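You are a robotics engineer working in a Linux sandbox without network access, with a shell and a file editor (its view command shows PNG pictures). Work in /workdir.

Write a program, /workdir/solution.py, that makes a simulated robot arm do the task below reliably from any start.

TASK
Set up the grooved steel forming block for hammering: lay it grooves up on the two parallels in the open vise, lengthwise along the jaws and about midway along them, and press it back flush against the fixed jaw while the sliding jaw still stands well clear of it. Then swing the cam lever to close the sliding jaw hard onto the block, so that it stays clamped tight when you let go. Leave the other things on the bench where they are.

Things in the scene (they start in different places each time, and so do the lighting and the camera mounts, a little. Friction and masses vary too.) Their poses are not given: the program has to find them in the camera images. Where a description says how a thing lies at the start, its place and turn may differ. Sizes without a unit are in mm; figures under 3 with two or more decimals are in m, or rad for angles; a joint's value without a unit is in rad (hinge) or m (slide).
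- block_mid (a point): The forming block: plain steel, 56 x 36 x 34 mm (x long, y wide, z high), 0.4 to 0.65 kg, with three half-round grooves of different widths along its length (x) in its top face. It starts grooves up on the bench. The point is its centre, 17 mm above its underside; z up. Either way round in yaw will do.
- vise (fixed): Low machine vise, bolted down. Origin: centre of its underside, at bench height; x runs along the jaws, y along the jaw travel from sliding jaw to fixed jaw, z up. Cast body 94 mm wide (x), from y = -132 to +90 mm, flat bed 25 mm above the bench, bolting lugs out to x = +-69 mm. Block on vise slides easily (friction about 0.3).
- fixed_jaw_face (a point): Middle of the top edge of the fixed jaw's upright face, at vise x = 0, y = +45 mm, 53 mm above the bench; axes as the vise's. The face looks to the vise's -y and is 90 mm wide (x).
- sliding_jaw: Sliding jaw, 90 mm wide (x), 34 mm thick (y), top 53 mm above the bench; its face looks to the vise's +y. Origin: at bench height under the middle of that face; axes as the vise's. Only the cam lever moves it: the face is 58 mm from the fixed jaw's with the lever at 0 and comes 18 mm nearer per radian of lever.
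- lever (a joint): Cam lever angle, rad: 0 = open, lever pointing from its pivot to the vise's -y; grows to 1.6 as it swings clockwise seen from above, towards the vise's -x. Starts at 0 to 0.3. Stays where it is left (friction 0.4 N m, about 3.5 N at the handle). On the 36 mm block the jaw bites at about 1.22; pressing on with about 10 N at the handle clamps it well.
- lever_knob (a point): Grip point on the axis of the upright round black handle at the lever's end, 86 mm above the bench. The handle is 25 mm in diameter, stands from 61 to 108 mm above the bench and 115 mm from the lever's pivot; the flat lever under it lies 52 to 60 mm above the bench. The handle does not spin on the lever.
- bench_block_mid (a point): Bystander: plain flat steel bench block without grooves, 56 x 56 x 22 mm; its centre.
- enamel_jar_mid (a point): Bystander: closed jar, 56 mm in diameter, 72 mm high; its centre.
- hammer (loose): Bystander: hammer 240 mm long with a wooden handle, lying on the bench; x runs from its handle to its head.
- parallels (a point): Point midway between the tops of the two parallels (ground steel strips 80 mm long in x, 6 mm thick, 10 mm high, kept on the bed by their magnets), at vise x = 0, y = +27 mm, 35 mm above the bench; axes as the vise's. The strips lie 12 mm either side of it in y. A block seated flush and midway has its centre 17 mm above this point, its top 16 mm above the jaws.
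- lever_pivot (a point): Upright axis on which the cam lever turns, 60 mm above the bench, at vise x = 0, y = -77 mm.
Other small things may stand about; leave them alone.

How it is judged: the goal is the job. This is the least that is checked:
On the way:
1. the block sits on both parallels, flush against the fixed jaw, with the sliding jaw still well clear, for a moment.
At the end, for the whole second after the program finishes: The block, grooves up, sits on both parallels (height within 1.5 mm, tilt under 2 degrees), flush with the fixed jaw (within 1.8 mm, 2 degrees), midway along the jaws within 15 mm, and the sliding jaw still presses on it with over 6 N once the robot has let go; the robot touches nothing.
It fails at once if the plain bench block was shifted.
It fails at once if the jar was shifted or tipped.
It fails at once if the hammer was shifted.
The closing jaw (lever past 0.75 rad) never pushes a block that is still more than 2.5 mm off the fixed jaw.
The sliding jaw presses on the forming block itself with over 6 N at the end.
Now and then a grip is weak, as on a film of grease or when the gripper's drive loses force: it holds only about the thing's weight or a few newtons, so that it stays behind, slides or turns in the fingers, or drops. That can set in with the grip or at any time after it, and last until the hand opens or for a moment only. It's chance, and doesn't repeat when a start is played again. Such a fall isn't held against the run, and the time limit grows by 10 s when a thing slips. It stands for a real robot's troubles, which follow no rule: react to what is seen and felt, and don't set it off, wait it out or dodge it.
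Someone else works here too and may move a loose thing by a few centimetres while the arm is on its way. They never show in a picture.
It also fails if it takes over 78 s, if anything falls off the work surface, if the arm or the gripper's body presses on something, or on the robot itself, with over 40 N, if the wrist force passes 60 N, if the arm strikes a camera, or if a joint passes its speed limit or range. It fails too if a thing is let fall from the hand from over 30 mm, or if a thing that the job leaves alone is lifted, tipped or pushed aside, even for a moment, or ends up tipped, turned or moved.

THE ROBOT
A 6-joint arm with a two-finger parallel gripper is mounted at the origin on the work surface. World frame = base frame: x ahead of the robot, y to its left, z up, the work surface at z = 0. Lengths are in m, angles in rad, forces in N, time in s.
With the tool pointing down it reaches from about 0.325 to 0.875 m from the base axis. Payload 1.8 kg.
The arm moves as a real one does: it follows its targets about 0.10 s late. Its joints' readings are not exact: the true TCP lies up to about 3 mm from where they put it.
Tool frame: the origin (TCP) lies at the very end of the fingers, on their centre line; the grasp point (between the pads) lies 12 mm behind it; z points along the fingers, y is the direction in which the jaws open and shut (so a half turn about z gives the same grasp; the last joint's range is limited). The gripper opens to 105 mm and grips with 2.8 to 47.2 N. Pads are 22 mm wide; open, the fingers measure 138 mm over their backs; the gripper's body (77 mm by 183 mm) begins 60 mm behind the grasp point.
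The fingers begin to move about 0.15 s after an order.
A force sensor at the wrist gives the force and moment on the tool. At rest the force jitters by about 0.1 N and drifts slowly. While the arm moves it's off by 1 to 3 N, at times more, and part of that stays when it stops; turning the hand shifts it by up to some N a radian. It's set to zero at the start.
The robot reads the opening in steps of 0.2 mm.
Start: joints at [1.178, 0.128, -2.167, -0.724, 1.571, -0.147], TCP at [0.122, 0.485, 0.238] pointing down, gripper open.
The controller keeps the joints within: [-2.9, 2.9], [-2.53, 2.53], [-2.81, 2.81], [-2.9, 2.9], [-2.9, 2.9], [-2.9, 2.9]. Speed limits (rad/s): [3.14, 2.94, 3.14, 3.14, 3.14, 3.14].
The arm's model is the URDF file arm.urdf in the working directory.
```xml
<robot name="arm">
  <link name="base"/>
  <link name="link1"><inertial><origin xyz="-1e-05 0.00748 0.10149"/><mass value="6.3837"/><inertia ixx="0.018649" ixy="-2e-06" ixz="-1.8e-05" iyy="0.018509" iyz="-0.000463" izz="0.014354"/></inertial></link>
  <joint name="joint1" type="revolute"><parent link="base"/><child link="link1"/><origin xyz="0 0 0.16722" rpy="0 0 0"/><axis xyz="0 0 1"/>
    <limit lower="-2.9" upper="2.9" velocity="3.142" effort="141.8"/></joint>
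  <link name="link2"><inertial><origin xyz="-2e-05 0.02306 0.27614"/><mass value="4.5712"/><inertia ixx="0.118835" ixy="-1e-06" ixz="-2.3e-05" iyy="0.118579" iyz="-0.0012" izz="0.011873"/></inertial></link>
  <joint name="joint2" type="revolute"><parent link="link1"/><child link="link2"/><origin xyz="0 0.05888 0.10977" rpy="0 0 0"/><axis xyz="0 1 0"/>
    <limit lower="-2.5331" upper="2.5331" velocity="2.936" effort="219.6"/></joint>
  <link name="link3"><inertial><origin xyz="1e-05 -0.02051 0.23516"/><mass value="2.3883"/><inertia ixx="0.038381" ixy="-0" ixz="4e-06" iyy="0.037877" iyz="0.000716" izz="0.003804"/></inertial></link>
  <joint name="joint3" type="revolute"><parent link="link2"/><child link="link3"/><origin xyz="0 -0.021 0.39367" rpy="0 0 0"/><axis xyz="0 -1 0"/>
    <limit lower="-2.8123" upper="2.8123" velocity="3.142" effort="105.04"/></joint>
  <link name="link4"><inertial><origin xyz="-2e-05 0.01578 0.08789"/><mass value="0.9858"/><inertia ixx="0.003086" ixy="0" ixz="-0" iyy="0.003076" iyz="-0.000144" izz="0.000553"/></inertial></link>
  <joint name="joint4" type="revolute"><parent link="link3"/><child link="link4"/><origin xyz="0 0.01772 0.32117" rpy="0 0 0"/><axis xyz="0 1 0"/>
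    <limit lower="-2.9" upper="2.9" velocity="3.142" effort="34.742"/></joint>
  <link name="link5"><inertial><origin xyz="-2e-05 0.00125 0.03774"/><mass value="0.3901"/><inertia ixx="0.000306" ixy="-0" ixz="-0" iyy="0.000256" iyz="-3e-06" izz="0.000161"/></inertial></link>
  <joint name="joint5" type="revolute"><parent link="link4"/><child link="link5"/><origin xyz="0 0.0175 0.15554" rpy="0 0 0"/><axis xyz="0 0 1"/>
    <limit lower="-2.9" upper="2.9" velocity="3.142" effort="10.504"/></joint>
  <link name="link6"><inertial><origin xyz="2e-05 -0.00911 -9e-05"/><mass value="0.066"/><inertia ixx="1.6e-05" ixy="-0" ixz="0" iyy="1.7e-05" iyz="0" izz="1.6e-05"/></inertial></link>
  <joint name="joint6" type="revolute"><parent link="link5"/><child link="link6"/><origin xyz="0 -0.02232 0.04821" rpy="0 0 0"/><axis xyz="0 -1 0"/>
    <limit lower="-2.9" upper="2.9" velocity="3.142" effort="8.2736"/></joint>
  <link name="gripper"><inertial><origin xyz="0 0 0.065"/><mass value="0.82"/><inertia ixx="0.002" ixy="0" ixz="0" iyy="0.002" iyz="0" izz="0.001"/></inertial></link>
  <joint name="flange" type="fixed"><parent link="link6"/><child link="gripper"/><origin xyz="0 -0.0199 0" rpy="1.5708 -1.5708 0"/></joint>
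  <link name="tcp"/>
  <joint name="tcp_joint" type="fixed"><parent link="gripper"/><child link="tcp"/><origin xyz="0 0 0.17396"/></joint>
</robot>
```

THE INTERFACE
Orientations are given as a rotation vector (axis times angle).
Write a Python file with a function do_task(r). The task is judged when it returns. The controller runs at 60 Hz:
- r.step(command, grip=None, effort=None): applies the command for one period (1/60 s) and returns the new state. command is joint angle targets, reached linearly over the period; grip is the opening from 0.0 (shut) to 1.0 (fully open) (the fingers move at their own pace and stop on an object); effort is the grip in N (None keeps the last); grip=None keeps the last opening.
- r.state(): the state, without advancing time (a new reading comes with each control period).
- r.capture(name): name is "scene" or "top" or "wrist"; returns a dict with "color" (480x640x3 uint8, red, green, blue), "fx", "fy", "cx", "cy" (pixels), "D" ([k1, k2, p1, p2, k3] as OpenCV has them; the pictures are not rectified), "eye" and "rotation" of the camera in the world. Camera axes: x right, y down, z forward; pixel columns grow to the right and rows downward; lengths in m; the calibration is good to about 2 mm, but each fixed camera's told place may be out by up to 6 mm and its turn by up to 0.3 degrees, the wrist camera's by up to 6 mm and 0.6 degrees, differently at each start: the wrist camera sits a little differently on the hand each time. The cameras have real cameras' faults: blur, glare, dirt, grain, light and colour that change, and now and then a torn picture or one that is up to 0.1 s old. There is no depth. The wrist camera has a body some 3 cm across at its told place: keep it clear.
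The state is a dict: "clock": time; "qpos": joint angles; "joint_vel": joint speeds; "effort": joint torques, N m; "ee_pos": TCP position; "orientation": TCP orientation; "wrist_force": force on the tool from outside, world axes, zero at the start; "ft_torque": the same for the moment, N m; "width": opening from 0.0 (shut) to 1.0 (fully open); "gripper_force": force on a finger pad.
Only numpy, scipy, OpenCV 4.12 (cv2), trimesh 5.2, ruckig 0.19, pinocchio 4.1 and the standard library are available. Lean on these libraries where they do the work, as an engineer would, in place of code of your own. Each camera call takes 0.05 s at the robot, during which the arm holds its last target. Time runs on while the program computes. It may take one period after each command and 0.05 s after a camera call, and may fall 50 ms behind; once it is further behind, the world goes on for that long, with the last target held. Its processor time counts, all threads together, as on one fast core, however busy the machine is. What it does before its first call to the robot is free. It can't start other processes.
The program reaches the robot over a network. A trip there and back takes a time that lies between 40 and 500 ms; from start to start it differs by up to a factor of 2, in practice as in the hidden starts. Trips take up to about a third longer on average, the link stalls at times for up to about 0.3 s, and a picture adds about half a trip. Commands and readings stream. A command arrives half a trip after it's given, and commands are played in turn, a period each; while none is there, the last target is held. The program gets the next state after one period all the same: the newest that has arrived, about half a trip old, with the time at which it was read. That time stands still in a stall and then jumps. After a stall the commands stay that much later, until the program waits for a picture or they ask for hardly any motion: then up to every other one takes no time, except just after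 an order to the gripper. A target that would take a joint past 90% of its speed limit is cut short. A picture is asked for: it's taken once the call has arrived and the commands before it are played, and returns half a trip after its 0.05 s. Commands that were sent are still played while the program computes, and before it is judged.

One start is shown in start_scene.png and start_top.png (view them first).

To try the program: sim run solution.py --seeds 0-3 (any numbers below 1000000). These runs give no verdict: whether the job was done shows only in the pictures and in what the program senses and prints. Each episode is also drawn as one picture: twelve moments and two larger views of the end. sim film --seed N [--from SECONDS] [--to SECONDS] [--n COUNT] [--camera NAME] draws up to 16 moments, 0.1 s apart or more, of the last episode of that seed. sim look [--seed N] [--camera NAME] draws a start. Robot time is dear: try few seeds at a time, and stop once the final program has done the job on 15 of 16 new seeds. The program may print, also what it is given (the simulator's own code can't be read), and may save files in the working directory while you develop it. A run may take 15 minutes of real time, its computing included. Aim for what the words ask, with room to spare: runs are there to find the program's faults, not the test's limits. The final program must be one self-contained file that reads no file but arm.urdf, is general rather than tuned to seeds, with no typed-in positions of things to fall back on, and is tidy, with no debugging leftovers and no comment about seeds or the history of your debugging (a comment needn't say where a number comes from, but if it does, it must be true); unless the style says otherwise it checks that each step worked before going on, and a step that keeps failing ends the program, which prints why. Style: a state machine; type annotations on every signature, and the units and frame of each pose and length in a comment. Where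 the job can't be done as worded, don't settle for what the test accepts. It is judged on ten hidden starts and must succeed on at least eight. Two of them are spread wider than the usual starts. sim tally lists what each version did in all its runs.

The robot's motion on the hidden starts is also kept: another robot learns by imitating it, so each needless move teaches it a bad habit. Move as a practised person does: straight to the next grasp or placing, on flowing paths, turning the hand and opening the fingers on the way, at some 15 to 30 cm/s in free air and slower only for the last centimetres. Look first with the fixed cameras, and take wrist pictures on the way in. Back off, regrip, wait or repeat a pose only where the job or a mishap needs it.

View /workdir/start_scene.png

View /workdir/start_top.png

```bash
cd /workdir; ls -la; sim --help; sim run --help; sim look --help; sim film --help; nproc; python3 --version
```

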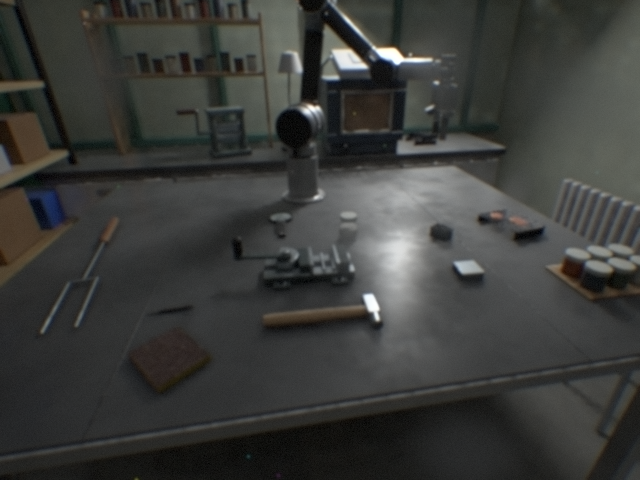

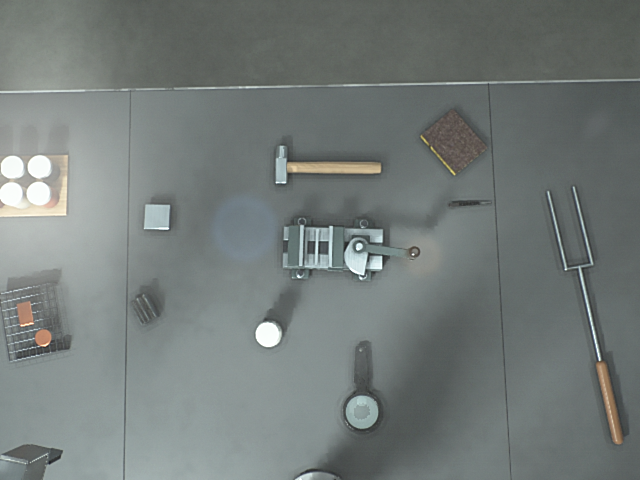

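```text
total 732
drwxr-xr-x  3 agent agent   4096 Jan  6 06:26 .
drwxr-xr-x 23 root  root    4096 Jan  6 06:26 ..
-rw-r--r--  1 agent agent   3051 Jan  1  1970 arm.urdf
drwxr-xr-x  2 agent agent   4096 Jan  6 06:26 pics
-rw-r--r--  1 agent agent 373052 Jan  1  1970 start_scene.png
-rw-r--r--  1 agent agent 356101 Jan  1  1970 start_top.png
usage: sim [-h] {run,look,film,tally} ...

positional arguments:
  {run,look,film,tally}

options:
  -h, --help            show this help message and exit
usage: sim run [-h] [--seeds SEEDS] [--film] program

positional arguments:
  program

options:
  -h, --help     show this help message and exit
  --seeds SEEDS
  --film
usage: sim look [-h] [--seed SEED] [--camera CAMERA]

options:
  -h, --help       show this help message and exit
  --seed SEED
  --camera CAMERA
usage: sim film [-h] [--seed SEED] [--from START] [--to STOP] [--n N]
                [--camera CAMERA]

options:
  -h, --help       show this help message and exit
  --seed SEED
  --from START
  --to STOP
  --n N
  --camera CAMERA
4
Python 3.13.15
```

```bash
cd /workdir; mkdir -p dev data; cat > dev/grab.py <<'E'
import numpy as np, pickle, time, os
def do_task(r):
    s=r.state(); out={'s':s}
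    for n in ['top','scene','wrist']:
        c=r.capture(n); out[n]=c
        print(n,{k:np.round(v,4).tolist() for k,v in c.items() if k!='color'}, r.state()['clock'])
    print(s)
    k=len(os.listdir('/workdir/data'))
    pickle.dump(out,open('/workdir/data/g%03d.pkl'%k,'wb'))
E
time sim run dev/grab.py --seeds 0-1; ls pics data; for s in 2 3 4 5 6 7; do sim look --seed $s --camera top; done
```

```text
seed 0: ran (1.78 s)
  peaks (forces smoothed over 0.04 s; joint_speed as a share of its limit): {'wrist_N': 0.01, 'joint_speed': 0.0}
  printed:
    top {'fx': 613.2267, 'fy': 613.08, 'cx': 313.9133, 'cy': 242.42, 'D': [0.0, 0.0, 0.0, 0.0, 0.0], 'eye': [0.3996, 0.0007, 1.3528], 'rotation': [-2.1368, 2.1523, -0.1628]} 0.1167
    scene {'fx': 348.2933, 'fy': 348.2933, 'cx': 329.1533, 'cy': 239.02, 'D': [0.0, 0.0, 0.0, 0.0, 0.0], 'eye': [1.3163, -0.093, 0.4892], 'rotation': [-1.6563, -1.4474, 0.8418]} 0.2667
    wrist {'fx': 392.68, 'fy': 392.18, 'cx': 327.41, 'cy': 243.48, 'D': [-0.0549, 0.0611, -0.0, 0.001, -0.0206], 'eye': [0.14, 0.5672, 0.3913], 'rotation': [2.8097, -0.3466, -0.0554]} 0.45
    {'clock': 0.0, 'qpos': array([ 1.17829081,  0.12880311, -2.16787419, -0.72373838,  1.57080143,
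           -0.14672427]), 'joint_vel': array([ 0.00102921, -0.00050644, -0.00212767, -0.00026582, -0.00115012,
            0.00033513]), 'effort': array([ 3.67178003e-02, -2.54919502e+01,  1.26785347e+01, -3.33292421e+00,
           -1.12600244e-02,  1.81325454e-02]), 'ee_pos': array([0.1214382 , 0.48445003, 0.23759201]), 'orientation': array([ 2.47616529,  1.93173251, -0.00293071]), 'wrist_force': array([0., 0., 0.]), 'ft_torque': array([-7.89929833e-05, -1.11145651e-03,  6.72331603e-04]), 'gripper_force': 0.0, 'width': 1.0000284738041003}
seed 1: ran (1.82 s)
  peaks (forces smoothed over 0.04 s; joint_speed as a share of its limit): {'wrist_N': 0.01, 'joint_speed': 0.0}
  printed:
    top {'fx': 613.2267, 'fy': 613.08, 'cx': 313.9133, 'cy': 242.42, 'D': [0.0, 0.0, 0.0, 0.0, 0.0], 'eye': [0.3821, 0.0113, 1.3738], 'rotation': [-2.1164, 2.1598, -0.1655]} 0.125
    scene {'fx': 348.2933, 'fy': 348.2933, 'cx': 329.1533, 'cy': 239.02, 'D': [0.0, 0.0, 0.0, 0.0, 0.0], 'eye': [1.3191, -0.1144, 0.4509], 'rotation': [-1.649, -1.3887, 0.839]} 0.3083
    wrist {'fx': 392.68, 'fy': 392.18, 'cx': 327.41, 'cy': 243.48, 'D': [-0.0549, 0.0611, -0.0, 0.001, -0.0206], 'eye': [0.1399, 0.5672, 0.3913], 'rotation': [2.8097, -0.3466, -0.0554]} 0.4833
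    {'clock': 0.0, 'qpos': array([ 1.17830196,  0.12881332, -2.16788973, -0.72374948,  1.57080458,
           -0.14669479]), 'joint_vel': array([-0.00022703,  0.00037912, -0.00185973,  0.00041464,  0.00234561,
            0.00192021]), 'effort': array([  0.04648649, -25.55102139,  12.70083022,  -3.32623432,
             0.03851905,   0.04206316]), 'ee_pos': array([0.12143038, 0.48444732, 0.23758232]), 'orientation': array([ 2.47617941,  1.931707  , -0.00295314]), 'wrist_force': array([0., 0., 0.]), 'ft_torque': array([0.01288241, 0.00858778, 0.00485423]), 'gripper_force': 0.0, 'width': 1.0000284738041003}
2 run
data:
g000.pkl
g001.pkl

pics:
picture: /workdir/pics/look_1.png
picture: /workdir/pics/look_2.png
picture: /workdir/pics/look_3.png
picture: /workdir/pics/look_4.png
picture: /workdir/pics/look_5.png
picture: /workdir/pics/look_6.png

real	0m3.305s
user	0m0.019s
sys	0m0.008s
```

```bash
cd /workdir; python3 -c "
import cv2,numpy as np,pickle
ims=[cv2.imread(f'pics/look_{i}.png') for i in range(1,7)]
print(ims[0].shape)
cv2.imwrite('pics/m.png',np.vstack([np.hstack(ims[:2]),np.hstack(ims[2:4]),np.hstack(ims[4:])]))
d=[pickle.load(open(f'data/g00{i}.pkl','rb')) for i in range(2)]
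cv2.imwrite('pics/m2.png',np.vstack([np.hstack([x[n]['color'][...,::-1] for n in ['top','wrist']]) for x in d]))
"
```

View /workdir/pics/m.png

View /workdir/pics/m2.png

```text
(480, 640, 3)
```

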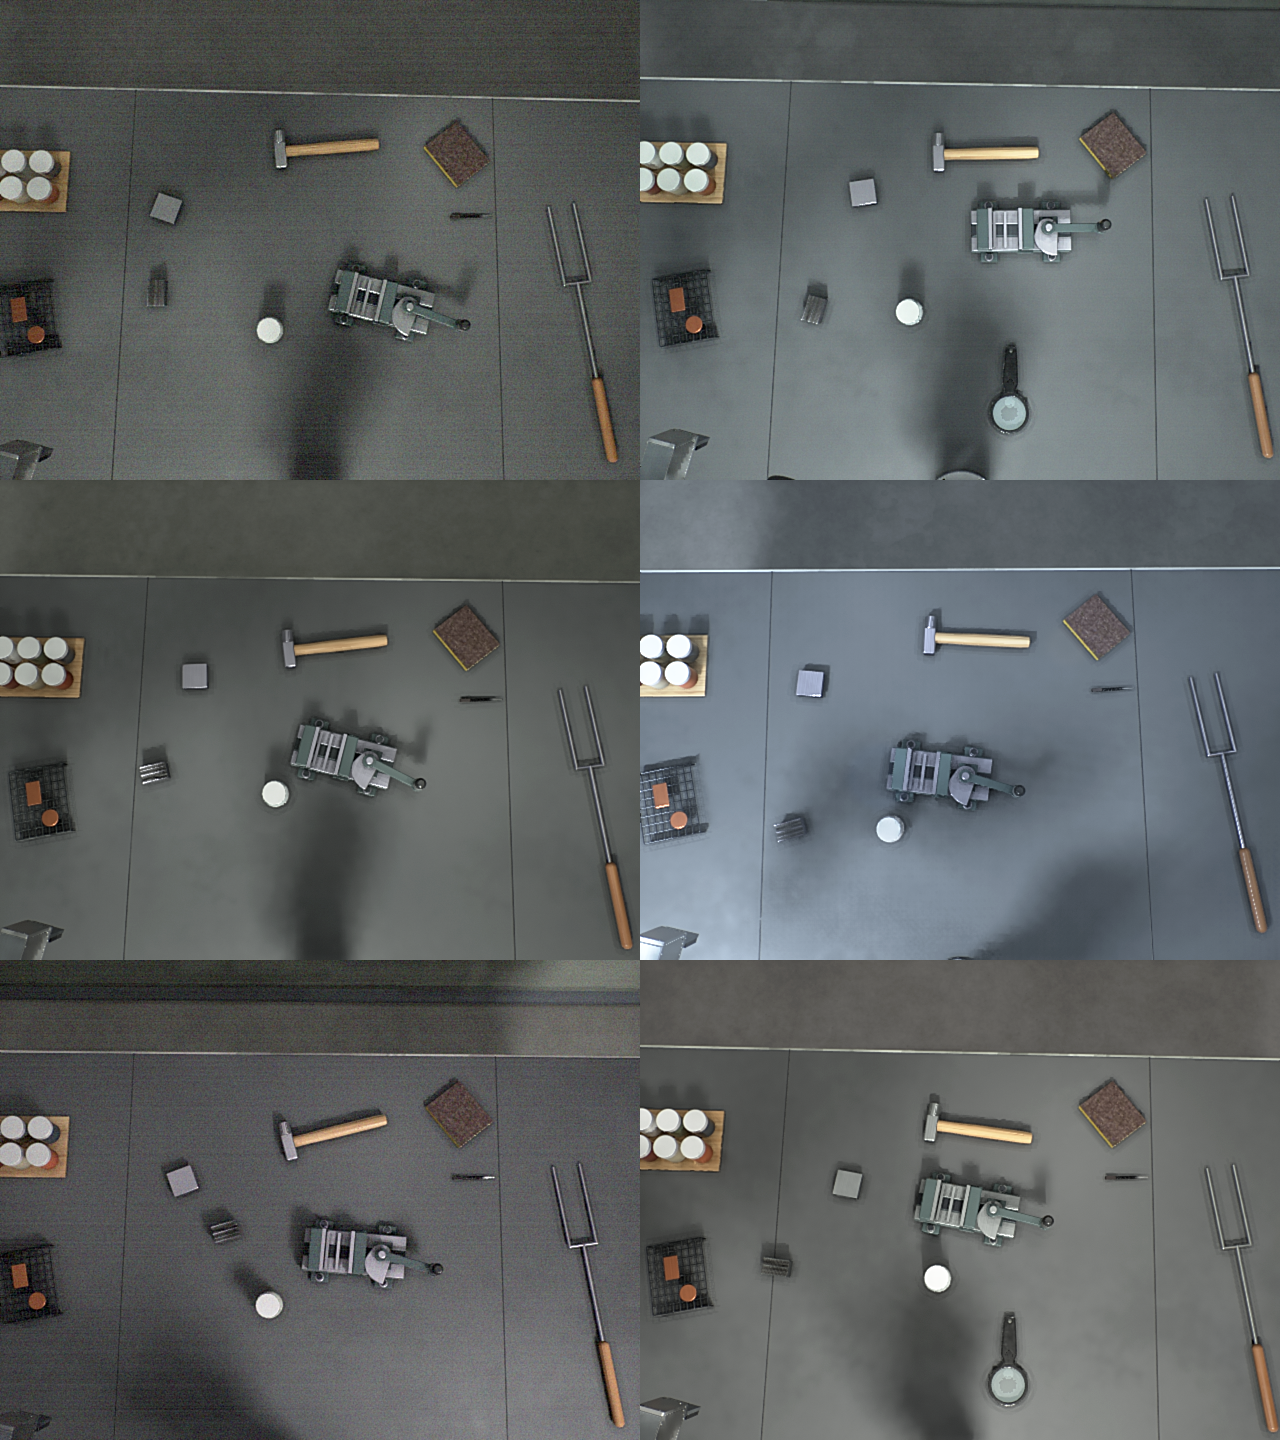

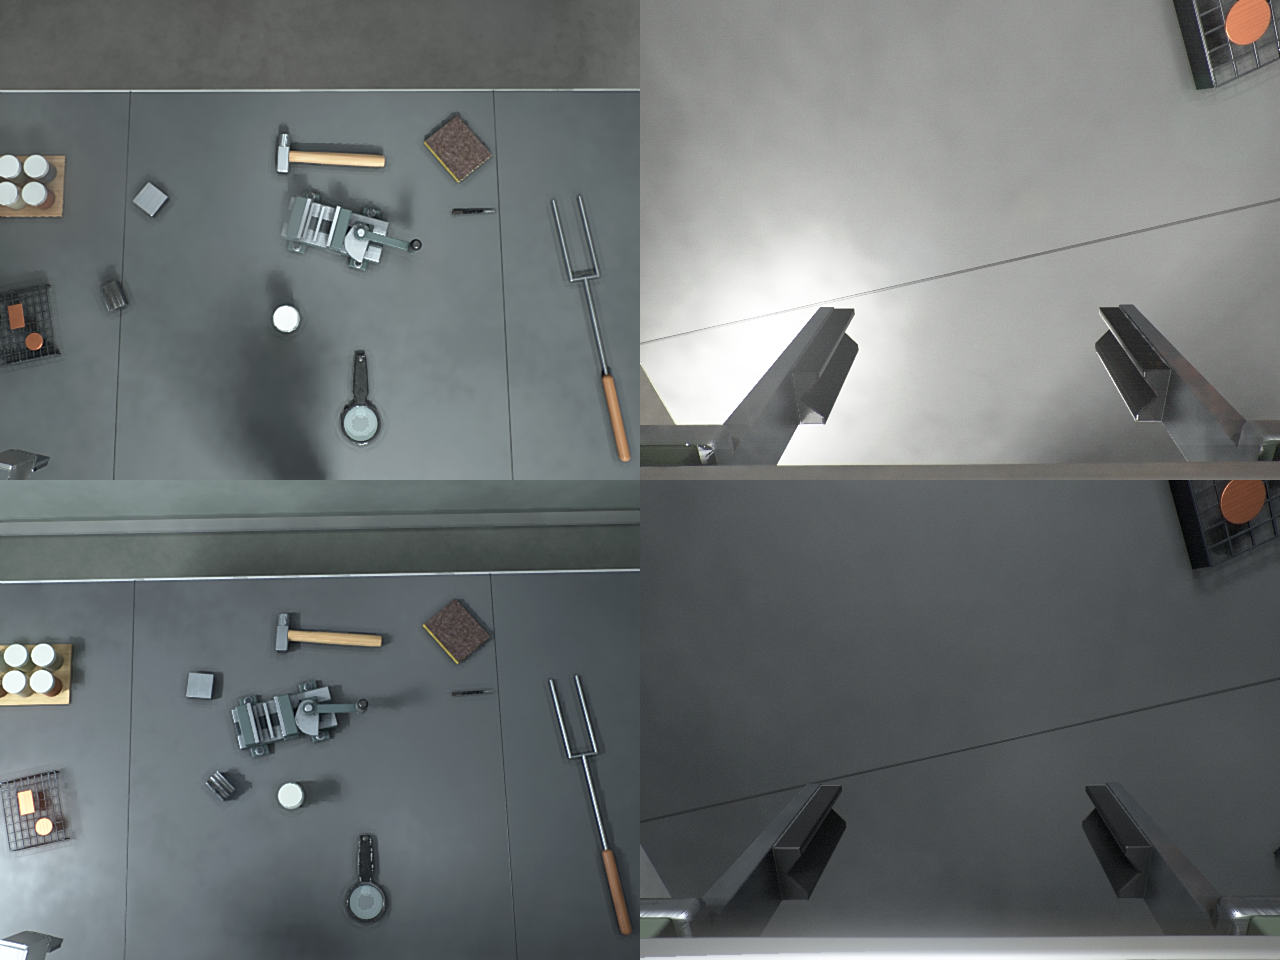

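```bash
cd /workdir; cat > dev/z.py <<'E'
import cv2,numpy as np,pickle
from scipy.spatial.transform import Rotation as Ro
d=[pickle.load(open(f'data/g00{i}.pkl','rb')) for i in range(2)]
def ortho(c,x0,x1,y0,y1,z,res):
    X,Y=np.meshgrid(np.arange(x1,x0,-res),np.arange(y1,y0,-res),indexing='ij')
    P=(np.stack([X,Y,X*0+z],-1)-c['eye'])@Ro.from_rotvec(c['rotation']).as_matrix()
    return cv2.remap(c['color'][...,::-1],(P[...,0]/P[...,2]*c['fx']+c['cx']).astype('f'),(P[...,1]/P[...,2]*c['fy']+c['cy']).astype('f'),cv2.INTER_CUBIC)
cv2.imwrite('pics/m.png',np.vstack([ortho(x['top'],0.35,0.75,-0.3,0.5,0.04,0.0006) for x in d]))
s=d[0]['s'];w=d[0]['wrist']
R=Ro.from_rotvec(s['orientation']);print(R.inv().apply(w['eye']-s['ee_pos']),(R.inv()*Ro.from_rotvec(w['rotation'])).as_matrix())
s=d[1]['s'];w=d[1]['wrist']
R=Ro.from_rotvec(s['orientation']);print(R.inv().apply(w['eye']-s['ee_pos']),(R.inv()*Ro.from_rotvec(w['rotation'])).as_matrix())
E
python3 dev/z.py
```

View /workdir/pics/m.png

```text
[ 0.08439539 -0.00221615 -0.15387726] [[ 2.29969299e-04 -9.52219053e-01 -3.05415817e-01]
 [ 9.99999952e-01  2.83071057e-04 -1.29581913e-04]
 [ 2.09844744e-04 -3.05415773e-01  9.52219072e-01]]
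[ 0.08439781 -0.00221188 -0.15388962] [[ 2.48502042e-04 -9.52223288e-01 -3.05402598e-01]
 [ 9.99999948e-01  2.99065346e-04 -1.18777504e-04]
 [ 2.04438039e-04 -3.05402553e-01  9.52223313e-01]]
```

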